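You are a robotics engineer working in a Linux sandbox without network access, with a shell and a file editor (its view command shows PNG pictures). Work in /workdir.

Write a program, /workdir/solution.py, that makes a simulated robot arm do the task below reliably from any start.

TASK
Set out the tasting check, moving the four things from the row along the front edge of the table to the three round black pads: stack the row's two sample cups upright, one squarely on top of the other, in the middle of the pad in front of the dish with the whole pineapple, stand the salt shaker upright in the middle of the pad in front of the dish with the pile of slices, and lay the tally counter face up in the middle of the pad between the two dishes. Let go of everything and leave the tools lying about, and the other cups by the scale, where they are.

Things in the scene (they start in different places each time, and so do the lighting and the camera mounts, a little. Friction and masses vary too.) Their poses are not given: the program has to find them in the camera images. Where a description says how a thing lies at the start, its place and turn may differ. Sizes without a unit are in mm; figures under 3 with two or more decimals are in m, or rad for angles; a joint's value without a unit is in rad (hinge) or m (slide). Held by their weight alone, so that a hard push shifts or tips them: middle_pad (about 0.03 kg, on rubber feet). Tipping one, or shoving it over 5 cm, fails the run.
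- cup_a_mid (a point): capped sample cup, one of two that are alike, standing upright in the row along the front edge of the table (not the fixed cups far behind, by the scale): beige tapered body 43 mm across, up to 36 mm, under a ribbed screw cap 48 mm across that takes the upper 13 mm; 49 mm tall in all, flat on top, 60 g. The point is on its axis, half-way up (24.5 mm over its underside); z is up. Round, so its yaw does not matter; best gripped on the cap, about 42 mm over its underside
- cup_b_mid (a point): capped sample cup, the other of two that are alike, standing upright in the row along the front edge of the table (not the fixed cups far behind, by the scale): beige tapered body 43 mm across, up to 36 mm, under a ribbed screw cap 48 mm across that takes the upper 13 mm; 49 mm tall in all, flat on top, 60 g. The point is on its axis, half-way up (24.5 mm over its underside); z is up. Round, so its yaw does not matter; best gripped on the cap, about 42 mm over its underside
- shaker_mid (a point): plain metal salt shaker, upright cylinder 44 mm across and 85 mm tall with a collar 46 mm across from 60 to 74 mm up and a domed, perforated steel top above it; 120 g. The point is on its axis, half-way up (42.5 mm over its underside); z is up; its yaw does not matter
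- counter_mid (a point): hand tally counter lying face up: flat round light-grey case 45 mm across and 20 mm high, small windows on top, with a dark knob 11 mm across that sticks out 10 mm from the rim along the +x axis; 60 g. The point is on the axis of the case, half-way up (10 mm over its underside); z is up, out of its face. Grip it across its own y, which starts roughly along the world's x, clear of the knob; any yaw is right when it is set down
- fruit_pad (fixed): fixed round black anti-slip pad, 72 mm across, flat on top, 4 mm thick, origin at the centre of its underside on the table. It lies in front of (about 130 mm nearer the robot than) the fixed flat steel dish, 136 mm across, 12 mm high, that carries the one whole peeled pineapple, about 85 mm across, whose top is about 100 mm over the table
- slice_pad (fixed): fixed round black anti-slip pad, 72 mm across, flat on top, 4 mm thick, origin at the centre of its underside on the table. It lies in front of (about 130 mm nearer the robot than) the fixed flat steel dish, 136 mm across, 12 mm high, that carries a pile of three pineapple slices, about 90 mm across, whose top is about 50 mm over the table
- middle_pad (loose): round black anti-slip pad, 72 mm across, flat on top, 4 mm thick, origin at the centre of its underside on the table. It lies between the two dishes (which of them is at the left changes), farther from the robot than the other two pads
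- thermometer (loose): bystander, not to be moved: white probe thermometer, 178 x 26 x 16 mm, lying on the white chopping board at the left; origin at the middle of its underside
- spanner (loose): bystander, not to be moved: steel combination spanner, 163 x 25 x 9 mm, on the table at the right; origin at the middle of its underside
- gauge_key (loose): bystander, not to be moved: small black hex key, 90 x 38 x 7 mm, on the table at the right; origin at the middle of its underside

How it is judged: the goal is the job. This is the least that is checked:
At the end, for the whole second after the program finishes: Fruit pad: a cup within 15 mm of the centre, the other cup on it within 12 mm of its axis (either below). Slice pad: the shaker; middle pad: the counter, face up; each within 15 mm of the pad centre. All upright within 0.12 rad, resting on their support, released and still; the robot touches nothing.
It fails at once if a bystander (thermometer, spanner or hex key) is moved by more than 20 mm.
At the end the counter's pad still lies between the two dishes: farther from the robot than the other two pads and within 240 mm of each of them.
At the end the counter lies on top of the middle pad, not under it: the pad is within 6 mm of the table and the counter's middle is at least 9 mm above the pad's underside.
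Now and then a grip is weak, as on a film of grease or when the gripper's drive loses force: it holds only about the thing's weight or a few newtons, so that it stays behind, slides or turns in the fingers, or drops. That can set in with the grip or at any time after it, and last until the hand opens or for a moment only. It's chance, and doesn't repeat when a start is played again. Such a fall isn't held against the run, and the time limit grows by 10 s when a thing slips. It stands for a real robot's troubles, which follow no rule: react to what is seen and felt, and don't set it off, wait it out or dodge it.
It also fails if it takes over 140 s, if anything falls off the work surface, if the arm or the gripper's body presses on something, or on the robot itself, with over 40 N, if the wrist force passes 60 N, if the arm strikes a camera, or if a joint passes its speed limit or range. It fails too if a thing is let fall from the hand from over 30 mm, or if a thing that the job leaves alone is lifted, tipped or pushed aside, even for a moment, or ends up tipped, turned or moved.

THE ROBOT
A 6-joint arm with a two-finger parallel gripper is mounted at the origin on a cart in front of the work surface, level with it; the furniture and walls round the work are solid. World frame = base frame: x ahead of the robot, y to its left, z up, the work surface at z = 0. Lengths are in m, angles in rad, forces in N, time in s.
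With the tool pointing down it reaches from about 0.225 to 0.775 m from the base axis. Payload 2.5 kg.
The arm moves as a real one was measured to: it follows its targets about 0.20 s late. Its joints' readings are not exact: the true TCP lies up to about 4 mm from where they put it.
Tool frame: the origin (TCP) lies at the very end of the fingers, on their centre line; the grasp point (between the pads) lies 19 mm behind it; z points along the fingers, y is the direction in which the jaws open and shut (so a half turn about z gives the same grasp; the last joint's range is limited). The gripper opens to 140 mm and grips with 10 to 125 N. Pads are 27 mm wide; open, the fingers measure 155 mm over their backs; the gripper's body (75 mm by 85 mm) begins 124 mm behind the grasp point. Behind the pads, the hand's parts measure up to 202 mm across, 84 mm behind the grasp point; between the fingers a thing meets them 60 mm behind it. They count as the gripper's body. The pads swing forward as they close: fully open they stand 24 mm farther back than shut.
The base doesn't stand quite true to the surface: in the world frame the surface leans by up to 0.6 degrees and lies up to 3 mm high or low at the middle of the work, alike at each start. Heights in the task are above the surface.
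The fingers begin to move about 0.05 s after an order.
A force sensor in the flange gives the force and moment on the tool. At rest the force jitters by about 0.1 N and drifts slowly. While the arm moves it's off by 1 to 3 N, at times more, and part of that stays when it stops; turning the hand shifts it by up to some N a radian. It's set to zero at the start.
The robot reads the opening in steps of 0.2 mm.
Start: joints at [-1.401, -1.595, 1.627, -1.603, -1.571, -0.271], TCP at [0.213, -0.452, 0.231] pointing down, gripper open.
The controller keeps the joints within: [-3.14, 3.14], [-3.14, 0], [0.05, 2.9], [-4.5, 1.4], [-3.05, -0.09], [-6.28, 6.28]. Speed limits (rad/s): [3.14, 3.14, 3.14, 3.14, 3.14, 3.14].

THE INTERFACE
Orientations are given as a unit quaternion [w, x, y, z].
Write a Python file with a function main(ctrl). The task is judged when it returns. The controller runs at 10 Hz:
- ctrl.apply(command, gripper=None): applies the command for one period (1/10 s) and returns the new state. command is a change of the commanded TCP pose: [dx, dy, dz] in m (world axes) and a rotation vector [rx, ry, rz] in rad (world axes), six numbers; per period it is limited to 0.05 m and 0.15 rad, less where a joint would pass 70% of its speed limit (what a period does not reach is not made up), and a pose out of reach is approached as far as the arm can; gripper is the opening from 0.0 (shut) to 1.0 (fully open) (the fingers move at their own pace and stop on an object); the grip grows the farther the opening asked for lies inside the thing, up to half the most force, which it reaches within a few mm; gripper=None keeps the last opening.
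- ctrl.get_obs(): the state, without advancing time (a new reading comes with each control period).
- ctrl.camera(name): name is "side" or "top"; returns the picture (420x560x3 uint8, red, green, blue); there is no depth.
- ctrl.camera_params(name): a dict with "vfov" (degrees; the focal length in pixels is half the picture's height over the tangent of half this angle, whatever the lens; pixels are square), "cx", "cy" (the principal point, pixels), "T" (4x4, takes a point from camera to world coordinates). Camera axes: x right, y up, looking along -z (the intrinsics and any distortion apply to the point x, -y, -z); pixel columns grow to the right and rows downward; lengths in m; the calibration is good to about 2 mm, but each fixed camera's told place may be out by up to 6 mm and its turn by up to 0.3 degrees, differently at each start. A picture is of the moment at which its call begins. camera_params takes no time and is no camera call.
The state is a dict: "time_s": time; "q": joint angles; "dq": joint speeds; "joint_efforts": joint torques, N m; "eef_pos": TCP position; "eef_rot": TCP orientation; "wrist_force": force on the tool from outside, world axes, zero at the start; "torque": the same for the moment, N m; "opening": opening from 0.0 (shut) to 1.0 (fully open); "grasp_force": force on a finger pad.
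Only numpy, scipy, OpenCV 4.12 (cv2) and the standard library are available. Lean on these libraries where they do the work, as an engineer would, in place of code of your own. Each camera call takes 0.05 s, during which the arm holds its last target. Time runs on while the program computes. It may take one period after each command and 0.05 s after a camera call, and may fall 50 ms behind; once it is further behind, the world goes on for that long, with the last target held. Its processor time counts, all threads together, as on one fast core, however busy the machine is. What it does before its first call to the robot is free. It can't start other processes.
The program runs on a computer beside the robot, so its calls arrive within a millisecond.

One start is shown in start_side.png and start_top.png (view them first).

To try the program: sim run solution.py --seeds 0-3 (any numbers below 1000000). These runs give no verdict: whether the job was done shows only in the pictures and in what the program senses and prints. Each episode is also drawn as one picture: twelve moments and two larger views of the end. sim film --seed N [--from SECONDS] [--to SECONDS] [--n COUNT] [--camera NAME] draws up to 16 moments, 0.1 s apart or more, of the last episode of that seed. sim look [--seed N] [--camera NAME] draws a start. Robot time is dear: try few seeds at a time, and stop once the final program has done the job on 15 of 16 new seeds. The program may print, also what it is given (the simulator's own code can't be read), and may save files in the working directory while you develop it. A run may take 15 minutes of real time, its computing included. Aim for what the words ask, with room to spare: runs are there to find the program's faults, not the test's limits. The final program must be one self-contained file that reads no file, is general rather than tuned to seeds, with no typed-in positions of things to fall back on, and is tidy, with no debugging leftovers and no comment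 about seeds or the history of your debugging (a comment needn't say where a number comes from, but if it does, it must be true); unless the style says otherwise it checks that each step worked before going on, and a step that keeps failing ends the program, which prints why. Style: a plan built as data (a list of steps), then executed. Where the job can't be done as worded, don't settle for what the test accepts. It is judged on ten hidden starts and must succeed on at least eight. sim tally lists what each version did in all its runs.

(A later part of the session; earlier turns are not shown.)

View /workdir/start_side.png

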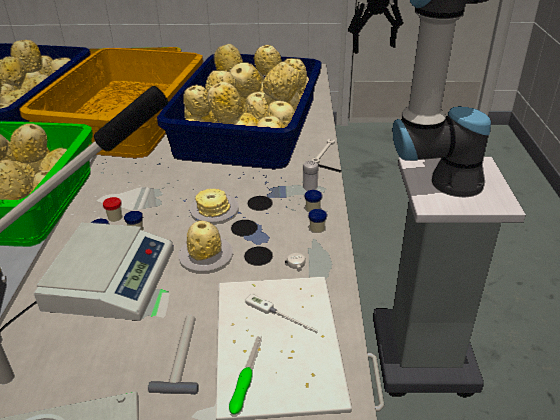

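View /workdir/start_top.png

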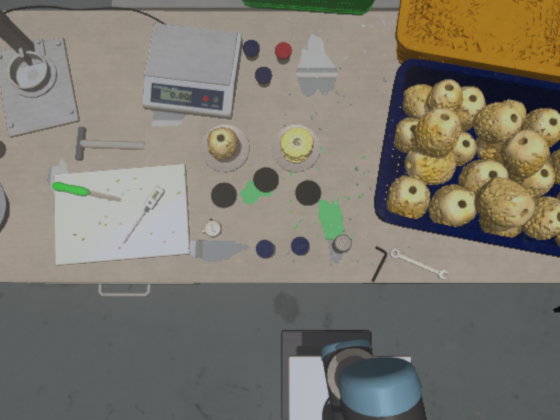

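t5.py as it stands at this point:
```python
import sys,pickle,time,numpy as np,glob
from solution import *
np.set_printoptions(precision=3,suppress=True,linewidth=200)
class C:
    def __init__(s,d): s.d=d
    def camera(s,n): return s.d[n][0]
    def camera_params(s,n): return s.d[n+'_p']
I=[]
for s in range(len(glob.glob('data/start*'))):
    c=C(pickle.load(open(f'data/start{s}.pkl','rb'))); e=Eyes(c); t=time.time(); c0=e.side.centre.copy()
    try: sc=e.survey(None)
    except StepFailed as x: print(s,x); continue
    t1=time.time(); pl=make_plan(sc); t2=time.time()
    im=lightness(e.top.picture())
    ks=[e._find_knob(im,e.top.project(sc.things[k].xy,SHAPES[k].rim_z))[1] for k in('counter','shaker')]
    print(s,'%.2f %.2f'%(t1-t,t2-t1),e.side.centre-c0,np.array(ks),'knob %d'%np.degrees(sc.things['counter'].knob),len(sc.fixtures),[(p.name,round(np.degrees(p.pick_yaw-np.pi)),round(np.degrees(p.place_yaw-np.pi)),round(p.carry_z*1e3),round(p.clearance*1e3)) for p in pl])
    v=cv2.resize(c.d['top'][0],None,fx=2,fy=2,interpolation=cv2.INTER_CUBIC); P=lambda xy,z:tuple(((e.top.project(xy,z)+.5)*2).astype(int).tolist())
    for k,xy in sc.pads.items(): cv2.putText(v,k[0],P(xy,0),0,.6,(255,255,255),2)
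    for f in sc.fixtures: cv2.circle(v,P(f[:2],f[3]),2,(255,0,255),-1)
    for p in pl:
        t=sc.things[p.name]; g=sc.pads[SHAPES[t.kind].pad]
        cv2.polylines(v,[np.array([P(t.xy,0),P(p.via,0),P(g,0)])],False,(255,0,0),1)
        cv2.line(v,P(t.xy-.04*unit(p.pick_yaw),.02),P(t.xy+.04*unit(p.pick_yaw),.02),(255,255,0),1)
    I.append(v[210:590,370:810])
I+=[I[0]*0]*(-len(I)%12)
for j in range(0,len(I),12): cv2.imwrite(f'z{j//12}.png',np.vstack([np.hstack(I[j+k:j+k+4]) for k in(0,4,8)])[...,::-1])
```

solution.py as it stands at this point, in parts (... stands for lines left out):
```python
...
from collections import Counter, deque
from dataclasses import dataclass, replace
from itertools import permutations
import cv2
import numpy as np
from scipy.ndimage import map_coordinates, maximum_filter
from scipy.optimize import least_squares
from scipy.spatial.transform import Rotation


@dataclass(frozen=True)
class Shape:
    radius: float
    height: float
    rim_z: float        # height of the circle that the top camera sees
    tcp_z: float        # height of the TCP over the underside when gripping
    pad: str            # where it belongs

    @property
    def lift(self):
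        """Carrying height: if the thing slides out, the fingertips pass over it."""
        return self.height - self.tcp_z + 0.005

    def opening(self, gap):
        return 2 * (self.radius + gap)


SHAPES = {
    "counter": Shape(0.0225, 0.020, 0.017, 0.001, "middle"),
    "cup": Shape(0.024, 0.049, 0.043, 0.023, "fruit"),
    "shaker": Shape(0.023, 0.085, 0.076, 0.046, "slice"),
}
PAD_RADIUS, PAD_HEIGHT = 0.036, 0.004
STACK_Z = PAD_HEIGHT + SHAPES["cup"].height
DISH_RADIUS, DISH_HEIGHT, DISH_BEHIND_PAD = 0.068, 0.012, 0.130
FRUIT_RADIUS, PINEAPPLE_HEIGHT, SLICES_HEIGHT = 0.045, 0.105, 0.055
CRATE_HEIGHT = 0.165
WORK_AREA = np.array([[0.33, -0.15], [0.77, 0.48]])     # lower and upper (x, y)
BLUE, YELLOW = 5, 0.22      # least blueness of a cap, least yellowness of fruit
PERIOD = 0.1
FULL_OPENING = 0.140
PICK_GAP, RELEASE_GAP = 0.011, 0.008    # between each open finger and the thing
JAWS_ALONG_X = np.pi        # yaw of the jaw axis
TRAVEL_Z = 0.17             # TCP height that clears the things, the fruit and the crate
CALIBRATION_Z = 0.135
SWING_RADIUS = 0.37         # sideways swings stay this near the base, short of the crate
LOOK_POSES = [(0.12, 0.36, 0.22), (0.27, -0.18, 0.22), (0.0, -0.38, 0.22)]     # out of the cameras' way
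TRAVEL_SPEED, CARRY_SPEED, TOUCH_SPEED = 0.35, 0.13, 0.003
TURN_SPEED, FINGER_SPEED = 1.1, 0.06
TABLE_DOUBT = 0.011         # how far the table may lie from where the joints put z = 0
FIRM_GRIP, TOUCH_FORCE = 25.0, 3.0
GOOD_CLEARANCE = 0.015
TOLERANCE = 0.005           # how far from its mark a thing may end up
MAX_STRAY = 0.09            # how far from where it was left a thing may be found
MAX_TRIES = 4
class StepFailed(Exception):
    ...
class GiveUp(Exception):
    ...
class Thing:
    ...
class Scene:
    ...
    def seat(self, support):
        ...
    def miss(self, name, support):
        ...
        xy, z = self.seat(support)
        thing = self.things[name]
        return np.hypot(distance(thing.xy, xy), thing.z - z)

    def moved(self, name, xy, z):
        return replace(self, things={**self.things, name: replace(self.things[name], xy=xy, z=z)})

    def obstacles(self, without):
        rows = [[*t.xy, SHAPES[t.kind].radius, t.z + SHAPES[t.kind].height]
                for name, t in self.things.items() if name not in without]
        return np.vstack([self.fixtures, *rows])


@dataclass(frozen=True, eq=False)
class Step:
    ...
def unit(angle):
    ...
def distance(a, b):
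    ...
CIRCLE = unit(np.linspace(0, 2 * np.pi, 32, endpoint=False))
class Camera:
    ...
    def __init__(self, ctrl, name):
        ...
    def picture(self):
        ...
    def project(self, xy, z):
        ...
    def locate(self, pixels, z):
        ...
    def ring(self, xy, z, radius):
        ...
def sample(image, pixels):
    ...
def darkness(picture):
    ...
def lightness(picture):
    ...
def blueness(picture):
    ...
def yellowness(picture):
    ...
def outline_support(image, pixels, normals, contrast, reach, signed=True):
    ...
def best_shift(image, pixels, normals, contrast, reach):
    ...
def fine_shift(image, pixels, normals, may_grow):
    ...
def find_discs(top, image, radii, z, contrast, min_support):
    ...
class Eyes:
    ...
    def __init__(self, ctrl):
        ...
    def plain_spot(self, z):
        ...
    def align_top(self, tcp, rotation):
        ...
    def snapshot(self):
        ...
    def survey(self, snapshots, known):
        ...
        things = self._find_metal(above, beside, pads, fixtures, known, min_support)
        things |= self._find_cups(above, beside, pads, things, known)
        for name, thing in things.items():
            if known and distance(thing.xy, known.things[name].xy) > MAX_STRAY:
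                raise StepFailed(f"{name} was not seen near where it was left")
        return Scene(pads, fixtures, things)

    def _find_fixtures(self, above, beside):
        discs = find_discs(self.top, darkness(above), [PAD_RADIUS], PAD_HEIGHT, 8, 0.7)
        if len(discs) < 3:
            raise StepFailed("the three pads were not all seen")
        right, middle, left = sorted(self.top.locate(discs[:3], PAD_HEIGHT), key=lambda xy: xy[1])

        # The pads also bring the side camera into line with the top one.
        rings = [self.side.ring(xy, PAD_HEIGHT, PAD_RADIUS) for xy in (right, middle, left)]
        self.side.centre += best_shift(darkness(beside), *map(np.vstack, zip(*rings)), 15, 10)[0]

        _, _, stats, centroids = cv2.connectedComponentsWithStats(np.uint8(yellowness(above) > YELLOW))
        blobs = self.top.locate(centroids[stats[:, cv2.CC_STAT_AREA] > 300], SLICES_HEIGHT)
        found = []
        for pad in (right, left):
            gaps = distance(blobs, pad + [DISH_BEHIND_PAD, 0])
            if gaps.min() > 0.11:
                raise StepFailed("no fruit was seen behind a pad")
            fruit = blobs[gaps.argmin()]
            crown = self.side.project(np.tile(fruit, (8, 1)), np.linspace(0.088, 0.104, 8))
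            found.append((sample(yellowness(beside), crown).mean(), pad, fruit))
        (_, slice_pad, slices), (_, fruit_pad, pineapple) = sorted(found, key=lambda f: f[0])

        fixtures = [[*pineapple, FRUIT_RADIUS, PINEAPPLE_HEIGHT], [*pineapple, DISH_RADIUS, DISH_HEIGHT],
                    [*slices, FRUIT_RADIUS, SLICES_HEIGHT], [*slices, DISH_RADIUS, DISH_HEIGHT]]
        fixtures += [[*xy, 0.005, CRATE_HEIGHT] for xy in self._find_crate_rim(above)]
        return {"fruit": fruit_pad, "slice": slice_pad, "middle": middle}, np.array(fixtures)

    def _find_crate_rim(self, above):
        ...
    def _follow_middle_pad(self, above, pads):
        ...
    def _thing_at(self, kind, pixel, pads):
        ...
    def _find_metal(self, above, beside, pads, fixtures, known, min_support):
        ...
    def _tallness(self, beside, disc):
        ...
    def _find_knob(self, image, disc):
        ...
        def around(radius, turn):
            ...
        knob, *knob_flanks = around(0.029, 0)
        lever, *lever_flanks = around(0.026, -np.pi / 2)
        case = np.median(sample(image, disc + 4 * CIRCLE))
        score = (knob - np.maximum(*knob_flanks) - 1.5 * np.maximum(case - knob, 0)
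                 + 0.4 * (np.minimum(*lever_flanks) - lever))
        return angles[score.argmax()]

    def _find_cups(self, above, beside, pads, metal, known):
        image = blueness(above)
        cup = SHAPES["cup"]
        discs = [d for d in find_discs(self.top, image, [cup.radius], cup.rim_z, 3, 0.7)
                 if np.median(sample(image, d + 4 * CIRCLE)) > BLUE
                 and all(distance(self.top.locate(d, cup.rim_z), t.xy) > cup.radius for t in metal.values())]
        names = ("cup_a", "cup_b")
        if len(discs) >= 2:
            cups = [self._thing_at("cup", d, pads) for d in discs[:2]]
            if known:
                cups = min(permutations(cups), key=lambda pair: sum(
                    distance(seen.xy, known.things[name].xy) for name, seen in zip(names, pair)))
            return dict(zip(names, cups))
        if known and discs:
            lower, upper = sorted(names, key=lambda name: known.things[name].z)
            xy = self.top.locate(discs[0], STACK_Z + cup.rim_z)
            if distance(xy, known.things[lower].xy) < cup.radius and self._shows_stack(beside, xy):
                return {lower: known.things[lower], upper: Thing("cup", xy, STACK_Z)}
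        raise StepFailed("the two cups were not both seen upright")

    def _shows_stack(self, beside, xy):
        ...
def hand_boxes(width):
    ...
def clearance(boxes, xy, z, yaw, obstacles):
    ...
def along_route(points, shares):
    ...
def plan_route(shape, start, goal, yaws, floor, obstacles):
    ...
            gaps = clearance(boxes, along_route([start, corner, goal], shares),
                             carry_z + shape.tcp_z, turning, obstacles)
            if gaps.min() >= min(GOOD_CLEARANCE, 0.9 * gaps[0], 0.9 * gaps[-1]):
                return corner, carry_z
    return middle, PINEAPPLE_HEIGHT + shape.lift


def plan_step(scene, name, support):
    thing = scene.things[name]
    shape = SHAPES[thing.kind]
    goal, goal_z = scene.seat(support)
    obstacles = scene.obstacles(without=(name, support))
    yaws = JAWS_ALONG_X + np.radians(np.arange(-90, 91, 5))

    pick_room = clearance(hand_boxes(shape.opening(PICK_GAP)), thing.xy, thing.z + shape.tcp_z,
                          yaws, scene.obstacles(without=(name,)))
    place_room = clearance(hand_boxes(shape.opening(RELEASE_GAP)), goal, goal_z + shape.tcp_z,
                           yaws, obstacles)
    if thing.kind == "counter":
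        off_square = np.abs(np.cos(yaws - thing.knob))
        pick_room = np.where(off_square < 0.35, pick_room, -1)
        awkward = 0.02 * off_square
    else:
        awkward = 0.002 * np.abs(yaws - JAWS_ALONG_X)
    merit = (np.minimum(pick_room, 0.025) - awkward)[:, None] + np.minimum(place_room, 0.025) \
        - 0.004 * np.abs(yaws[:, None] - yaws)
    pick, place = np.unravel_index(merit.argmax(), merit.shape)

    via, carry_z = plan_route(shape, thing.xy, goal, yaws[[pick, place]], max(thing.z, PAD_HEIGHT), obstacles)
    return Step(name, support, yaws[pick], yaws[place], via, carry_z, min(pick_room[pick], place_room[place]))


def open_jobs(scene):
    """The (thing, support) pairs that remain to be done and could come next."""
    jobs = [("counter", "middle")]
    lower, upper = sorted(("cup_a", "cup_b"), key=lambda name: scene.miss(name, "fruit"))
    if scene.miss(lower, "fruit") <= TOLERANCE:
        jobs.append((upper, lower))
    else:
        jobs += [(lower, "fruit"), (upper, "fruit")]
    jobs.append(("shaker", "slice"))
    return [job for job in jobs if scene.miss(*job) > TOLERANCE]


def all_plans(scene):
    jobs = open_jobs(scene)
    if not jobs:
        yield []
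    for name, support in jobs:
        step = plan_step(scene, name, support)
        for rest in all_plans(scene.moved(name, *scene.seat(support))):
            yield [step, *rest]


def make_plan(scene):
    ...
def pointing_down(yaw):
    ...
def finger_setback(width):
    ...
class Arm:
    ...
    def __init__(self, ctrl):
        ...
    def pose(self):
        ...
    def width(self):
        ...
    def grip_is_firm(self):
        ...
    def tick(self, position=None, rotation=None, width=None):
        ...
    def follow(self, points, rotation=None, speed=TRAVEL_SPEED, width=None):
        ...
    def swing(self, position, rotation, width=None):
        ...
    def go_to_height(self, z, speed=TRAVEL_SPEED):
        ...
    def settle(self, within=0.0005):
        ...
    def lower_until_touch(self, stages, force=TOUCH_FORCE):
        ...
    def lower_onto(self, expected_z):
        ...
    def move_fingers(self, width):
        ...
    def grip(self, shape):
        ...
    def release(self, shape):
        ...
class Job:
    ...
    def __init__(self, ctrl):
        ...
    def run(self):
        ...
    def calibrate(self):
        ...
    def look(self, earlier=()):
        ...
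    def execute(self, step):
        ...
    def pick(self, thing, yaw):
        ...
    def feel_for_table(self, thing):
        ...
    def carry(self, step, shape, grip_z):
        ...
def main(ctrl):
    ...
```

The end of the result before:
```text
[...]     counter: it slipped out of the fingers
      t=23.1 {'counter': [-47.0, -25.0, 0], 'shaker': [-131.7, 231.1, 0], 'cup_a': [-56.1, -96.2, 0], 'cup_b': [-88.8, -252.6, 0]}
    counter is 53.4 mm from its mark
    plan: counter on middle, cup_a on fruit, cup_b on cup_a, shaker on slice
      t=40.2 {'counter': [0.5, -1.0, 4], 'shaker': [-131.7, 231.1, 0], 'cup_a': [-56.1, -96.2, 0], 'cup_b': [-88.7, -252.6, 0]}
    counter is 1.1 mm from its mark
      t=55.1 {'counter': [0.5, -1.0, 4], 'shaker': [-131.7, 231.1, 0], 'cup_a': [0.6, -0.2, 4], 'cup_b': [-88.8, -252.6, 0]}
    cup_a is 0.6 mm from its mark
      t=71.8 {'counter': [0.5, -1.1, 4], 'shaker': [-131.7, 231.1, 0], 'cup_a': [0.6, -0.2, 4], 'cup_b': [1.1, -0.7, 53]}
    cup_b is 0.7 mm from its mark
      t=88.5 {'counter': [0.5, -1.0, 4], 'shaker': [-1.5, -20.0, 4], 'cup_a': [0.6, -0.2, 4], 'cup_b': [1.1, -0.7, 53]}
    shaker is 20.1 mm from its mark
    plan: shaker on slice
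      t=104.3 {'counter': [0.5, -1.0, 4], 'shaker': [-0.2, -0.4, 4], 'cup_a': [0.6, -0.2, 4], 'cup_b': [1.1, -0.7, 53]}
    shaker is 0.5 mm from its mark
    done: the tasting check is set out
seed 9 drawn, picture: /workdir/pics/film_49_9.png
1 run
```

```bash
cd /workdir; python3 - <<'E'
s=open('solution.py').read()
a='''    if scene.miss(lower, "fruit") <= TOLERANCE:
'''
assert a in s
s=s.replace(a,'''    if scene.miss(lower, "fruit") <= TOLERANCE or scene.things[upper].z >= STACK_Z:
''')
s=s.replace('''    tcp_z: float        # height of the TCP over the underside when gripping
    pad: str            # where it belongs
''','''    tcp_z: float        # height of the TCP over the underside when gripping
''').replace(', 0.001, "middle")',', 0.001)').replace(', 0.023, "fruit")',', 0.023)').replace(', 0.046, "slice")',', 0.046)')
s=s.replace('''    def opening(self, gap):
''','''    def opening(self, gap):
        """The jaw opening that leaves `gap` on each side."""
''')
s=s.replace('''def plan_step(scene, name, support):
''','''def plan_step(scene, name, support):
    """Choose jaw directions with room round the hand, and the route between them."""
''')
s=s.replace('''def all_plans(scene):
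''','''def all_plans(scene):
    """Every order in which the remaining jobs can be done."""
''')
s=s.replace('''    def obstacles(self, without):
''','''    def obstacles(self, without):
        """The fixtures and the things not named, as rows like those of `fixtures`."""
''')
s=s.replace('''    def _find_fixtures(self, above, beside):
''','''    def _find_fixtures(self, above, beside):
        """The pads, named after the fruit behind them, and the fixed obstacles."""
''')
s=s.replace('''            crown = self.side''','''            # Only the whole pineapple is still yellow this far over its dish.
            crown = self.side''')
s=s.replace('''    def _find_cups(self, above, beside, pads, metal, known):
''','''    def _find_cups(self, above, beside, pads, metal, known):
        """The cups by their blue caps: two apart, or one over the other."""
''')
open('solution.py','w').write(s)
E
sed -i "s/SHAPES\[t.kind\].pad/dict(counter='middle',cup='fruit',shaker='slice')[t.kind]/" devtail.py t5.py; cat solution.py; awk 'length>115' solution.py
```

```bash
cd /workdir; sim run solution.py --seeds 1000-1003; sim run solution.py --seeds 1004-1007
```

```text
"""Set out the tasting check: stacked cups, shaker and counter on their pads.

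The top camera is first aligned with the robot on the fingertips.  A plan (a
list of Steps) is then built from what the cameras show, and executed.  Each
step is checked in fresh pictures; if it did not work, the rest is replanned.
Lengths are in m, angles in rad, forces in N.
"""
from collections import Counter, deque
from dataclasses import dataclass, replace
from itertools import permutations

import cv2
import numpy as np
from scipy.ndimage import map_coordinates, maximum_filter
from scipy.optimize import least_squares
from scipy.spatial.transform import Rotation


@dataclass(frozen=True)
class Shape:
    radius: float
    height: float
    rim_z: float        # height of the circle that the top camera sees
    tcp_z: float        # height of the TCP over the underside when gripping

    @property
    def lift(self):
        """Carrying height: if the thing slides out, the fingertips pass over it."""
        return self.height - self.tcp_z + 0.005

    def opening(self, gap):
        """The jaw opening that leaves `gap` on each side."""
        return 2 * (self.radius + gap)


SHAPES = {
    "counter": Shape(0.0225, 0.020, 0.017, 0.001),
    "cup": Shape(0.024, 0.049, 0.043, 0.023),
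    "shaker": Shape(0.023, 0.085, 0.076, 0.046),
}
PAD_RADIUS, PAD_HEIGHT = 0.036, 0.004
STACK_Z = PAD_HEIGHT + SHAPES["cup"].height
DISH_RADIUS, DISH_HEIGHT, DISH_BEHIND_PAD = 0.068, 0.012, 0.130
FRUIT_RADIUS, PINEAPPLE_HEIGHT, SLICES_HEIGHT = 0.045, 0.105, 0.055
CRATE_HEIGHT = 0.165
WORK_AREA = np.array([[0.33, -0.15], [0.77, 0.48]])     # lower and upper (x, y)
BLUE, YELLOW = 5, 0.22      # least blueness of a cap, least yellowness of fruit

PERIOD = 0.1
FULL_OPENING = 0.140
PICK_GAP, RELEASE_GAP = 0.011, 0.008    # between each open finger and the thing
JAWS_ALONG_X = np.pi        # yaw of the jaw axis
TRAVEL_Z = 0.17             # TCP height that clears the things, the fruit and the crate
CALIBRATION_Z = 0.135
SWING_RADIUS = 0.37         # sideways swings stay this near the base, short of the crate
LOOK_POSES = [(0.12, 0.36, 0.22), (0.27, -0.18, 0.22), (0.0, -0.38, 0.22)]     # out of the cameras' way
TRAVEL_SPEED, CARRY_SPEED, TOUCH_SPEED = 0.35, 0.13, 0.003
TURN_SPEED, FINGER_SPEED = 1.1, 0.06
TABLE_DOUBT = 0.011         # how far the table may lie from where the joints put z = 0
FIRM_GRIP, TOUCH_FORCE = 25.0, 3.0
GOOD_CLEARANCE = 0.015
TOLERANCE = 0.005           # how far from its mark a thing may end up
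MAX_STRAY = 0.09            # how far from where it was left a thing may be found
MAX_TRIES = 4


class StepFailed(Exception):
    """A step went wrong in a way that is worth another try."""


class GiveUp(Exception):
    """The job cannot be carried on."""


@dataclass(frozen=True, eq=False)
class Thing:
    kind: str
    xy: np.ndarray
    z: float = 0.0      # height of what it stands on
    knob: float = 0.0   # direction of the counter's knob


@dataclass(frozen=True, eq=False)
class Scene:
    pads: dict              # "fruit", "slice", "middle" -> centre
    fixtures: np.ndarray    # rows of x, y, radius, height
    things: dict            # name -> Thing

    def seat(self, support):
        """Centre and height of the top of a pad or a thing."""
        if support in self.pads:
            return self.pads[support], PAD_HEIGHT
        below = self.things[support]
        return below.xy, below.z + SHAPES[below.kind].height

    def miss(self, name, support):
        """How far a thing is from standing in the middle of a support."""
        xy, z = self.seat(support)
        thing = self.things[name]
        return np.hypot(distance(thing.xy, xy), thing.z - z)

    def moved(self, name, xy, z):
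        return replace(self, things={**self.things, name: replace(self.things[name], xy=xy, z=z)})

    def obstacles(self, without):
        """The fixtures and the things not named, as rows like those of `fixtures`."""
        rows = [[*t.xy, SHAPES[t.kind].radius, t.z + SHAPES[t.kind].height]
                for name, t in self.things.items() if name not in without]
        return np.vstack([self.fixtures, *rows])


@dataclass(frozen=True, eq=False)
class Step:
    """Move the thing `name` onto `support`, a pad or another thing."""
    name: str
    support: str
    pick_yaw: float
    place_yaw: float
    via: np.ndarray     # corner of the carrying route
    carry_z: float      # height of the thing's underside on that route
    clearance: float    # least room round the hand when picking and placing


def unit(angle):
    return np.stack([np.cos(angle), np.sin(angle)], axis=-1)


def distance(a, b):
    return np.linalg.norm(np.subtract(a, b), axis=-1)


CIRCLE = unit(np.linspace(0, 2 * np.pi, 32, endpoint=False))


# ------------------------------------------------------------------ pictures

class Camera:
    """Pinhole model of one fixed camera."""

    def __init__(self, ctrl, name):
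        self.ctrl, self.name = ctrl, name
        params = ctrl.camera_params(name)
        self.focal = len(self.picture()) / 2 / np.tan(np.radians(params["vfov"]) / 2)
        self.centre = np.array([params["cx"], params["cy"]])
        pose = np.array(params["T"], float)
        self.axes = pose[:3, :3] * [1, -1, -1]
        self.origin = pose[:3, 3]

    def picture(self):
        return self.ctrl.camera(self.name).astype(np.float32)

    def project(self, xy, z):
        xy = np.asarray(xy, float)
        points = np.concatenate([xy, np.broadcast_to(z, xy.shape[:-1])[..., None]], axis=-1)
        local = (points - self.origin) @ self.axes
        return self.centre + self.focal * local[..., :2] / local[..., 2:]

    def locate(self, pixels, z):
        """The (x, y) at which the rays through the pixels reach height z."""
        flat = (np.asarray(pixels) - self.centre) / self.focal
        rays = flat @ self.axes[:, :2].T + self.axes[:, 2]
        return self.origin[:2] + rays[..., :2] * (z - self.origin[2]) / rays[..., 2:]

    def ring(self, xy, z, radius):
        """Pixels and outward normals of a level circle."""
        pixels = self.project(xy + radius * CIRCLE, z)
        along = np.roll(pixels, -1, axis=0) - np.roll(pixels, 1, axis=0)
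        normals = along[:, ::-1] * [-1, 1]
        return pixels, normals / np.linalg.norm(normals, axis=1, keepdims=True)


def sample(image, pixels):
    return map_coordinates(image, [pixels[..., 1], pixels[..., 0]], order=1, mode="nearest")


def darkness(picture):
    return -np.maximum(picture[..., 1], picture[..., 2])


def lightness(picture):
    """Logarithmic, against shadows; without green, against the green stains."""
    return np.log((picture[..., 0] + picture[..., 2]) / 2 + 10)


def blueness(picture):
    return picture[..., 2] - np.maximum(picture[..., 0], picture[..., 1])


def yellowness(picture):
    return (picture[..., 0] - picture[..., 2]) / (picture[..., 0] + 20)


def outline_support(image, pixels, normals, contrast, reach, signed=True):
    """For each whole-pixel shift up to `reach` (columns, rows), the share of an
    outline that lies on an edge; if `signed`, one at which the image falls outward."""
    size = tuple(2 * int(r) + 1 for r in reach)
    slopes = [cv2.Sobel(image, cv2.CV_32F, *d, scale=1 / 8) for d in ((1, 0), (0, 1))]
    support = 0
    for pixel, normal in zip(pixels.tolist(), normals.tolist()):
        du, dv = (cv2.getRectSubPix(slope, size, pixel) for slope in slopes)
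        fall = -(du * normal[0] + dv * normal[1])
        support = support + fall * (np.abs(fall) if signed else fall) / (du ** 2 + dv ** 2 + contrast ** 2)
    return support / len(pixels)


def best_shift(image, pixels, normals, contrast, reach):
    """The whole-pixel shift with the most support, and that support."""
    support = outline_support(image, pixels, normals, contrast, (reach, reach))
    _, best, _, where = cv2.minMaxLoc(support)
    return np.array(where, float) - reach, best


def fine_shift(image, pixels, normals, may_grow):
    """The sub-pixel shift that lays an outline on the steepest fall near it."""
    model = np.c_[normals, np.ones(len(normals))] if may_grow else normals
    steps = np.linspace(-2, 2, 33)
    outward = normals[:, None]
    shift = np.zeros(2)
    for _ in range(2):
        rays = (pixels + shift)[:, None] + steps[:, None] * outward
        fall = sample(image, rays - 0.6 * outward) - sample(image, rays + 0.6 * outward)
        weight = np.maximum(fall - 0.7 * fall.max(axis=1, keepdims=True), 0) + 1e-9
        offsets = weight @ steps / weight.sum(axis=1)
        fit = least_squares(lambda p: model @ p - offsets, np.zeros(model.shape[1]),
                            loss="cauchy", f_scale=0.3)
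        shift += fit.x[:2]
    return shift


def find_discs(top, image, radii, z, contrast, min_support):
    """Pixel centres of the bright discs in the work area, clearest first."""
    middle = WORK_AREA.mean(axis=0)
    centre = top.project(middle, z)
    reach = np.abs(top.project(WORK_AREA, z) - centre).max(axis=0).astype(int)
    support = np.max([outline_support(image, *top.ring(middle, z, radius), contrast, reach)
                      for radius in radii], axis=0)
    rows, cols = np.nonzero((support == maximum_filter(support, 13)) & (support > min_support))
    peaks = (centre - reach + np.c_[cols, rows])[np.argsort(-support[rows, cols])]
    return [peak + fine_shift(image, *top.ring(top.locate(peak, z), z, np.mean(radii)), may_grow=True)
            for peak in peaks]


# ---------------------------------------------------------------- perception

class Eyes:
    """Turns the two cameras' pictures into a Scene."""

    def __init__(self, ctrl):
        self.top, self.side = Camera(ctrl, "top"), Camera(ctrl, "side")

    def plain_spot(self, z):
        """A place at height z behind which the top camera sees bare, light table."""
        grid = np.mgrid[0.47:0.57:0.01, 0.05:0.30:0.01].reshape(2, -1).T
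        darkest_near = cv2.erode(lightness(self.top.picture()), np.ones((25, 25)))
        return grid[np.argmax(sample(darkest_near, self.top.project(grid - [0.01, 0], z)))]

    def align_top(self, tcp, rotation):
        """Shift the top camera's model until it sees the shut fingertips at the TCP.
        Returns whether they were seen."""
        half_width, half_thickness = 0.0135, 0.0075
        upper = half_thickness * np.sign(rotation.as_matrix()[2, 1])
        end = [([x, upper, 0], [0, 0, 1]) for x in np.linspace(-0.008, 0.008, 8)]
        flanks = [([side * half_width, 0, -back], [side, 0, 0])
                  for side in (-1, 1) for back in np.linspace(0.006, 0.026, 6)]
        points, outward = (rotation.apply(part) for part in zip(*end, *flanks))
        points += tcp
        beyond = points + 0.001 * outward
        pixels = self.top.project(points[:, :2], points[:, 2])
        normals = self.top.project(beyond[:, :2], beyond[:, 2]) - pixels
        normals /= np.linalg.norm(normals, axis=1, keepdims=True)

        image = darkness(self.top.picture())
        shift, support = best_shift(image, pixels, normals, contrast=20, reach=8)
        if support < 0.45:
            return False
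        shift += fine_shift(image, pixels + shift, normals, may_grow=False)
        seen = self.top.locate(self.top.project(tcp[:2], tcp[2]) + shift, tcp[2])
        self.top.origin[:2] += tcp[:2] - seen
        return True

    def snapshot(self):
        return self.top.picture(), self.side.picture()

    def survey(self, snapshots, known):
        """The scene in the snapshots; `known` is how it is expected to be, if at all.
        Taking each pixel's brightest value removes the arm's moving shadow."""
        above, beside = np.max(snapshots, axis=0)
        if known:
            pads, fixtures = self._follow_middle_pad(above, known.pads), known.fixtures
        else:
            pads, fixtures = self._find_fixtures(above, beside)
        # What is still faint after several poses lies in a shadow that will not go away.
        min_support = 0.85 if len(snapshots) < 3 else 0.72
        things = self._find_metal(above, beside, pads, fixtures, known, min_support)
        things |= self._find_cups(above, beside, pads, things, known)
        for name, thing in things.items():
            if known and distance(thing.xy, known.things[name].xy) > MAX_STRAY:
                raise StepFailed(f"{name} was not seen near where it was left")
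        return Scene(pads, fixtures, things)

    def _find_fixtures(self, above, beside):
        """The pads, named after the fruit behind them, and the fixed obstacles."""
        discs = find_discs(self.top, darkness(above), [PAD_RADIUS], PAD_HEIGHT, 8, 0.7)
        if len(discs) < 3:
            raise StepFailed("the three pads were not all seen")
        right, middle, left = sorted(self.top.locate(discs[:3], PAD_HEIGHT), key=lambda xy: xy[1])

        # The pads also bring the side camera into line with the top one.
        rings = [self.side.ring(xy, PAD_HEIGHT, PAD_RADIUS) for xy in (right, middle, left)]
        self.side.centre += best_shift(darkness(beside), *map(np.vstack, zip(*rings)), 15, 10)[0]

        _, _, stats, centroids = cv2.connectedComponentsWithStats(np.uint8(yellowness(above) > YELLOW))
        blobs = self.top.locate(centroids[stats[:, cv2.CC_STAT_AREA] > 300], SLICES_HEIGHT)
        found = []
        for pad in (right, left):
            gaps = distance(blobs, pad + [DISH_BEHIND_PAD, 0])
            if gaps.min() > 0.11:
                raise StepFailed("no fruit was seen behind a pad")
            fruit = blobs[gaps.argmin()]
            # Only the whole pineapple is still yellow this far over its dish.
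            crown = self.side.project(np.tile(fruit, (8, 1)), np.linspace(0.088, 0.104, 8))
            found.append((sample(yellowness(beside), crown).mean(), pad, fruit))
        (_, slice_pad, slices), (_, fruit_pad, pineapple) = sorted(found, key=lambda f: f[0])

        fixtures = [[*pineapple, FRUIT_RADIUS, PINEAPPLE_HEIGHT], [*pineapple, DISH_RADIUS, DISH_HEIGHT],
                    [*slices, FRUIT_RADIUS, SLICES_HEIGHT], [*slices, DISH_RADIUS, DISH_HEIGHT]]
        fixtures += [[*xy, 0.005, CRATE_HEIGHT] for xy in self._find_crate_rim(above)]
        return {"fruit": fruit_pad, "slice": slice_pad, "middle": middle}, np.array(fixtures)

    def _find_crate_rim(self, above):
        """Points along the edge of the big blue crate, where it borders the work area."""
        deep_blue = np.uint8(blueness(above) > 0.15 * above[..., 2])
        contours, _ = cv2.findContours(deep_blue, cv2.RETR_EXTERNAL, cv2.CHAIN_APPROX_NONE)
        rim = self.top.locate(max(contours, key=len)[::6, 0], CRATE_HEIGHT)
        return rim[np.all((rim > WORK_AREA[0]) & (rim < WORK_AREA[1]), axis=1)]

    def _follow_middle_pad(self, above, pads):
        discs = find_discs(self.top, darkness(above), [PAD_RADIUS], PAD_HEIGHT, 8, 0.55)
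        near = [xy for xy in (self.top.locate(d, PAD_HEIGHT) for d in discs)
                if distance(xy, pads["middle"]) < 0.05]
< truncated lines 341-467 >
...))]
    shares = np.linspace(0, 1, 30)
    turning = np.interp(shares, [0, 1], yaws)
    for carry_z in floor + shape.lift + np.array([0, SHAPES["cup"].height]):
        for corner in corners:
            gaps = clearance(boxes, along_route([start, corner, goal], shares),
                             carry_z + shape.tcp_z, turning, obstacles)
            if gaps.min() >= min(GOOD_CLEARANCE, 0.9 * gaps[0], 0.9 * gaps[-1]):
                return corner, carry_z
    return middle, PINEAPPLE_HEIGHT + shape.lift


def plan_step(scene, name, support):
    """Choose jaw directions with room round the hand, and the route between them."""
    thing = scene.things[name]
    shape = SHAPES[thing.kind]
    goal, goal_z = scene.seat(support)
    obstacles = scene.obstacles(without=(name, support))
    yaws = JAWS_ALONG_X + np.radians(np.arange(-90, 91, 5))

    pick_room = clearance(hand_boxes(shape.opening(PICK_GAP)), thing.xy, thing.z + shape.tcp_z,
                          yaws, scene.obstacles(without=(name,)))
    place_room = clearance(hand_boxes(shape.opening(RELEASE_GAP)), goal, goal_z + shape.tcp_z,
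                           yaws, obstacles)
    if thing.kind == "counter":
        off_square = np.abs(np.cos(yaws - thing.knob))
        pick_room = np.where(off_square < 0.35, pick_room, -1)
        awkward = 0.02 * off_square
    else:
        awkward = 0.002 * np.abs(yaws - JAWS_ALONG_X)
    merit = (np.minimum(pick_room, 0.025) - awkward)[:, None] + np.minimum(place_room, 0.025) \
        - 0.004 * np.abs(yaws[:, None] - yaws)
    pick, place = np.unravel_index(merit.argmax(), merit.shape)

    via, carry_z = plan_route(shape, thing.xy, goal, yaws[[pick, place]], max(thing.z, PAD_HEIGHT), obstacles)
    return Step(name, support, yaws[pick], yaws[place], via, carry_z, min(pick_room[pick], place_room[place]))


def open_jobs(scene):
    """The (thing, support) pairs that remain to be done and could come next."""
    jobs = [("counter", "middle")]
    lower, upper = sorted(("cup_a", "cup_b"), key=lambda name: scene.miss(name, "fruit"))
    if scene.miss(lower, "fruit") <= TOLERANCE or scene.things[upper].z >= STACK_Z:
        jobs.append((upper, lower))
    else:
        jobs += [(lower, "fruit"), (upper, "fruit")]
    jobs.append(("shaker", "slice"))
    return [job for job in jobs if scene.miss(*job) > TOLERANCE]


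def all_plans(scene):
    """Every order in which the remaining jobs can be done."""
    jobs = open_jobs(scene)
    if not jobs:
        yield []
    for name, support in jobs:
        step = plan_step(scene, name, support)
        for rest in all_plans(scene.moved(name, *scene.seat(support))):
            yield [step, *rest]


def make_plan(scene):
    """The steps that finish the job, in the order with the most room and the lowest carrying."""
    return min(all_plans(scene), key=lambda plan: sum(
        5 * max(GOOD_CLEARANCE - step.clearance, 0) + round(step.carry_z, 4) for step in plan))


# -------------------------------------------------------------------- motion

def pointing_down(yaw):
    """Tool orientation with the fingers down and the jaw axis at the given yaw."""
    return Rotation.from_euler("xz", [np.pi, yaw + np.pi / 2])


def finger_setback(width):
    """How far behind the TCP the fingertips stand: they swing on an arc."""
    return 0.024 * (width / FULL_OPENING) ** 2.3


class Arm:
    """Smooth moves of the TCP and the fingers."""

    def __init__(self, ctrl):
        self.ctrl = ctrl
        self.obs = ctrl.get_obs()
        self.target, self.rotation = self.pose
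        self.least_width = 0.0      # while holding: a smaller opening means the thing is gone

    @property
    def pose(self):
        return np.array(self.obs["eef_pos"]), Rotation.from_quat(np.roll(self.obs["eef_rot"], -1))

    @property
    def width(self):
        return self.obs["opening"] * FULL_OPENING

    @property
    def grip_is_firm(self):
        return self.obs["grasp_force"] > FIRM_GRIP

    def tick(self, position=None, rotation=None, width=None):
        """Command a pose and an opening for one period; notice a lost thing."""
        position = self.target if position is None else np.array(position, float)
        rotation = self.rotation if rotation is None else rotation
        command = np.r_[position - self.target, (rotation * self.rotation.inv()).as_rotvec()]
        self.obs = self.ctrl.apply(command, None if width is None else width / FULL_OPENING)
        self.target, self.rotation = position, rotation
        if self.least_width and self.width < self.least_width:
            raise StepFailed("it slipped out of the fingers")

    def follow(self, points, rotation=None, speed=TRAVEL_SPEED, width=None):
        """Move through the points, starting and stopping gently."""
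        points = np.array([self.target, *points])
        start = self.rotation
        turn = np.zeros(3) if rotation is None else (rotation * start.inv()).as_rotvec()
        length = distance(points[1:], points[:-1]).sum()
        seconds = np.hypot(length / speed, np.linalg.norm(turn) / TURN_SPEED)
        paces = np.convolve(np.ones(int(seconds / PERIOD) + 1), np.ones(4))
        shares = np.cumsum(paces) / paces.sum()
        for position, share in zip(along_route(points, shares), shares):
            self.tick(position, Rotation.from_rotvec(share * turn) * start, width)

    def swing(self, position, rotation, width=None):
        """Draw in, move in an arc round the base, and reach out."""
        start, end = ([np.hypot(x, y), np.arctan2(y, x), z] for x, y, z in (self.target, position))
        drawn_in = np.minimum([start, end], [SWING_RADIUS, np.inf, np.inf])
        radius, bearing, z = np.vstack([np.linspace(*drawn_in, 20), end]).T
        self.follow(np.c_[radius[:, None] * unit(bearing), z], rotation, width=width)

    def go_to_height(self, z, speed=TRAVEL_SPEED):
        self.follow([[*self.target[:2], z]], speed=speed)

    def settle(self, within=0.0005):
        """Wait for the arm to arrive, making up whatever the controller cut off the move."""
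        goal, aim = self.target, self.rotation
        for _ in range(3):
            for _ in range(10):
                position, rotation = self.pose
                if distance(position, goal) < within and (aim * rotation.inv()).magnitude() < 0.01:
                    return
                self.tick()
            self.target, self.rotation = self.pose
            self.follow([goal], aim, CARRY_SPEED)
        raise GiveUp("the arm does not reach its target")

    def lower_until_touch(self, stages, force=TOUCH_FORCE):
        """Descend through (height, speed) stages until the hand is pushed up by
        `force`, then stop there.  Returns whether that happened."""
        readings = [self.obs["wrist_force"][2]]
        for z, speed in stages:
            while self.target[2] > z + 1e-6:
                self.tick([*self.target[:2], max(z, self.target[2] - speed * PERIOD)])
                if self.obs["wrist_force"][2] - np.median(readings[-12:]) > force:
                    self.tick([*self.target[:2], self.obs["eef_pos"][2] + 0.0002])
                    return True
                readings.append(self.obs["wrist_force"][2])
        return False

    def lower_onto(self, expected_z):
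        """Lower a held thing until its support is felt: slowly all the way, as it may
        have slid down in the fingers, and a little too far, as it may slide up."""
        self.settle(0.001)
        self.lower_until_touch([(expected_z + 0.006, 0.012), (expected_z - 0.006, 0.005)])
        self.tick()

    def move_fingers(self, width):
        """Move the fingers slowly and wait until they are still."""
        count = int(abs(width - self.width) / (FINGER_SPEED * PERIOD)) + 1
        for step in np.linspace(self.width, width, count + 1)[1:]:
            self.tick(width=step)
        for _ in range(10):
            before = self.width
            self.tick()
            if abs(self.width - before) < 0.0003:
                break

    def grip(self, shape):
        self.move_fingers(shape.opening(-0.007))
        least = shape.opening(-0.005)      # the fingers flex by some mm under load
        if not least < self.width < shape.opening(0.002):
            raise StepFailed(f"the fingers closed to {self.width * 1000:.0f} mm")
        if not self.grip_is_firm:
            raise StepFailed("the grip is weak")
        self.least_width = least

    def release(self, shape):
        self.least_width = 0.0
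        self.move_fingers(max(self.width, shape.opening(RELEASE_GAP)))


# ----------------------------------------------------------------- execution

class Job:
    """Plans, carries out and checks the steps."""

    def __init__(self, ctrl):
        self.arm, self.eyes = Arm(ctrl), Eyes(ctrl)
        self.scene = None
        self.look_poses = deque(LOOK_POSES)
        self.bias = np.zeros(2)     # where things are seen less where the robot finds them

    def run(self):
        at_start = self.eyes.snapshot()
        self.calibrate()
        self.look(earlier=[at_start])
        tries = Counter()
        while plan := make_plan(self.scene):
            print("plan:", ", ".join(f"{step.name} on {step.support}" for step in plan))
            for step in plan:
                tries[step.name] += 1
                if tries[step.name] > MAX_TRIES:
                    raise GiveUp(f"{step.name} could not be placed in {MAX_TRIES} tries")
                if not self.execute(step):
                    break

    def calibrate(self):
        """Show the top camera the shut fingertips, tilted out from under the wrist."""
        arm = self.arm
        tilted = Rotation.from_rotvec([0, -0.6, 0]) * pointing_down(JAWS_ALONG_X)
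        spot = self.eyes.plain_spot(CALIBRATION_Z)
        arm.swing([SWING_RADIUS + 0.05, spot[1], TRAVEL_Z], pointing_down(JAWS_ALONG_X), width=0.0)
        for offset in ([0, 0], [0.03, 0.03], [0.03, -0.03]):
            arm.follow([[*(spot + offset), CALIBRATION_Z]], tilted)
            arm.settle(0.0003)
            if self.eyes.align_top(*arm.pose):
                arm.follow([[*arm.target[:2], TRAVEL_Z]], pointing_down(JAWS_ALONG_X))
                return
        raise GiveUp("the top camera does not see the fingertips")

    def look(self, earlier=()):
        """Survey the table, from further poses if the arm's shadow hides something."""
        snapshots = list(earlier)
        for _ in LOOK_POSES:
            self.arm.swing(self.look_poses[0], pointing_down(JAWS_ALONG_X))
            self.arm.tick()
            snapshots.append(self.eyes.snapshot())
            try:
                self.scene = self.eyes.survey(snapshots, self.scene)
                return
            except StepFailed as trouble:
                print(f"looking: {trouble}")
                self.look_poses.rotate(-1)
        raise GiveUp("something is out of sight or has fallen over")

    def execute(self, step):
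        """Carry out one step, look at the result, and return whether it worked."""
        arm, thing = self.arm, self.scene.things[step.name]
        shape = SHAPES[thing.kind]
        if step.clearance < 0.002:
            raise GiveUp(f"there is no room for the fingers to move {step.name}")
        goal, goal_z = self.scene.seat(step.support)
        try:
            grip_z = self.pick(thing, step.pick_yaw)
            self.carry(step, shape, grip_z)
            arm.lower_onto(goal_z + grip_z)
            set_down = True
        except StepFailed as trouble:
            print(f"{step.name}: {trouble}")
            set_down = False
        arm.release(shape)
        self.scene = self.scene.moved(step.name, arm.target[:2], arm.target[2] - shape.tcp_z)
        arm.go_to_height(max(TRAVEL_Z, arm.target[2]))
        self.look()

        miss = self.scene.miss(step.name, step.support)
        print(f"{step.name} is {miss * 1000:.1f} mm from its mark")
        if set_down and miss < 2 * TOLERANCE:
            # The jaws centred it on the TCP, so its miss along them is the camera's.
            jaws = unit(step.place_yaw)
            self.bias += jaws * (jaws @ (self.scene.things[step.name].xy - goal))
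        return miss <= TOLERANCE

    def pick(self, thing, yaw):
        """Grip a thing; returns the TCP's height over its underside."""
        arm, shape = self.arm, SHAPES[thing.kind]
        arm.swing([*(thing.xy - self.bias), TRAVEL_Z], pointing_down(yaw), shape.opening(PICK_GAP))
        arm.settle(0.004)
        arm.go_to_height(thing.z + shape.height + 0.008, speed=0.2)
        arm.settle(0.004)
        if thing.kind == "counter":
            self.feel_for_table(thing)
        elif arm.lower_until_touch([(thing.z + shape.tcp_z, 0.04)], force=2 * TOUCH_FORCE):
            raise StepFailed("the fingers met something on the way down")
        arm.settle()
        arm.grip(shape)
        return arm.target[2] - thing.z

    def feel_for_table(self, thing):
        """Bring the open fingers down beside a low thing until they touch the
        table, then rise just enough for them to close without scraping."""
        arm = self.arm
        setback = finger_setback(arm.width)
        near_pad = min(distance(thing.xy, pad) for pad in self.scene.pads.values()) < PAD_RADIUS + arm.width
        pad = PAD_HEIGHT if near_pad else 0.0
        arm.go_to_height(TABLE_DOUBT + pad - setback, speed=0.06)
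        arm.settle()
        if not arm.lower_until_touch([(-TABLE_DOUBT - setback, TOUCH_SPEED)]):
            raise StepFailed("the fingers did not find the table")
        arm.go_to_height(arm.target[2] + setback + pad + SHAPES[thing.kind].tcp_z)

    def carry(self, step, shape, grip_z):
        """Carry low along the route, rising beside a tall support to get over it."""
        arm = self.arm
        goal, goal_z = self.scene.seat(step.support)
        goal = goal - self.bias
        low, over = grip_z + step.carry_z, grip_z + goal_z + shape.lift
        route = along_route([arm.target[:2], step.via, goal], np.linspace(0, 1, 60))
        rotation = pointing_down(step.place_yaw)
        arm.go_to_height(low, speed=0.08)
        if over > low + 0.001:
            short_of_it = route[np.logical_and.accumulate(distance(route, goal) > 2 * shape.radius + 0.025)]
            if len(short_of_it):
                arm.follow([[*xy, low] for xy in short_of_it], rotation, CARRY_SPEED)
            if not arm.grip_is_firm:
                arm.lower_onto(grip_z)
                raise StepFailed("the grip went weak, so it was put down")
            arm.go_to_height(over, speed=CARRY_SPEED)
            arm.follow([[*goal, over]], rotation, CARRY_SPEED)
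        else:
            arm.follow([[*xy, low] for xy in route], rotation, CARRY_SPEED)
            arm.go_to_height(over, speed=CARRY_SPEED)


def main(ctrl):
    try:
        Job(ctrl).run()
        print("done: the tasting check is set out")
    except GiveUp as reason:
        print(f"stopped: {reason}")
```

```text
seed 1000: ran (80.26 s, 0.16 s of it while the program computed)
  peaks (forces smoothed over 0.04 s; joint_speed as a share of its limit): {'wrist_N': 11.07, 'joint_speed': 0.5}
  printed:
    plan: counter on middle, cup_a on fruit, shaker on slice, cup_b on cup_a
    counter is 0.5 mm from its mark
    cup_a is 1.2 mm from its mark
    shaker is 1.7 mm from its mark
    looking: the two cups were not both seen upright
    looking: the two cups were not both seen upright
    looking: the two cups were not both seen upright
    stopped: something is out of sight or has fallen over
seed 1001: ran (77.21 s, 0.21 s of it while the program computed)
  peaks (forces smoothed over 0.04 s; joint_speed as a share of its limit): {'wrist_N': 13.47, 'joint_speed': 0.51}
  printed:
    plan: counter on middle, cup_b on fruit, cup_a on cup_b, shaker on slice
    counter is 0.9 mm from its mark
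    cup_b is 0.7 mm from its mark
    cup_a is 0.5 mm from its mark
    shaker is 2.3 mm from its mark
    done: the tasting check is set out
seed 1002: ran (101.48 s, 0.08 s of it while the program computed)
  peaks (forces smoothed over 0.04 s; joint_speed as a share of its limit): {'wrist_N': 12.69, 'joint_speed': 0.51}
  printed:
    plan: counter on middle, cup_b on fruit, cup_a on cup_b, shaker on slice
    counter is 0.3 mm from its mark
    cup_b: it slipped out of the fingers
    cup_b is 129.3 mm from its mark
    plan: cup_b on fruit, cup_a on cup_b, shaker on slice
    cup_b: the grip is weak
    cup_b is 128.4 mm from its mark
    plan: cup_b on fruit, cup_a on cup_b, shaker on slice
    cup_b is 2.3 mm from its mark
    cup_a is 0.5 mm from its mark
    shaker: the grip is weak
    shaker is 128.7 mm from its mark
    plan: shaker on slice
    shaker is 2.1 mm from its mark
    done: the tasting check is set out
seed 1003: ran (77.26 s, 0.26 s of it while the program computed)
  peaks (forces smoothed over 0.04 s; joint_speed as a share of its limit): {'wrist_N': 13.86, 'joint_speed': 0.5}
  printed:
    plan: counter on middle, cup_b on fruit, cup_a on cup_b, shaker on slice
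    counter is 1.0 mm from its mark
    cup_b is 0.5 mm from its mark
    cup_a is 0.5 mm from its mark
    shaker is 0.4 mm from its mark
    done: the tasting check is set out
seed 1000 drawn, picture: /workdir/pics/film_53_1000.png
seed 1001 drawn, picture: /workdir/pics/film_53_1001.png
seed 1002 drawn, picture: /workdir/pics/film_53_1002.png
seed 1003 drawn, picture: /workdir/pics/film_53_1003.png
4 run
seed 1004: ran (8.99 s, 0.49 s of it while the program computed)
  peaks (forces smoothed over 0.04 s; joint_speed as a share of its limit): {'wrist_N': 2.44, 'joint_speed': 0.51}
  printed:
    plan: counter on middle, cup_a on fruit, cup_b on cup_a, shaker on slice
    stopped: there is no room for the fingers to move counter
seed 1005: ran (74.83 s, 0.12 s of it while the program computed)
  peaks (forces smoothed over 0.04 s; joint_speed as a share of its limit): {'wrist_N': 11.58, 'joint_speed': 0.5}
  printed:
    plan: counter on middle, cup_b on fruit, cup_a on cup_b, shaker on slice
    counter is 0.7 mm from its mark
    cup_b is 1.0 mm from its mark
    cup_a is 1.8 mm from its mark
    shaker is 1.5 mm from its mark
    done: the tasting check is set out
seed 1006: ran (74.82 s, 0.12 s of it while the program computed)
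  peaks (forces smoothed over 0.04 s; joint_speed as a share of its limit): {'wrist_N': 10.18, 'joint_speed': 0.5}
  printed:
    plan: cup_b on fruit, cup_a on cup_b, counter on middle, shaker on slice
    cup_b is 0.7 mm from its mark
    cup_a is 1.2 mm from its mark
    counter is 1.3 mm from its mark
    shaker is 1.5 mm from its mark
    done: the tasting check is set out
seed 1007: ran (75.96 s, 0.26 s of it while the program computed)
  peaks (forces smoothed over 0.04 s; joint_speed as a share of its limit): {'wrist_N': 10.37, 'joint_speed': 0.5}
  printed:
    plan: cup_a on fruit, counter on middle, cup_b on cup_a, shaker on slice
    cup_a is 0.2 mm from its mark
    counter is 0.7 mm from its mark
    cup_b is 1.4 mm from its mark
    shaker is 1.2 mm from its mark
    done: the tasting check is set out
seed 1004 drawn, picture: /workdir/pics/film_57_1004.png
seed 1005 drawn, picture: /workdir/pics/film_57_1005.png
seed 1006 drawn, picture: /workdir/pics/film_57_1006.png
seed 1007 drawn, picture: /workdir/pics/film_57_1007.png
4 run
```

View /workdir/pics/film_53_1000.png

View /workdir/pics/film_57_1004.png

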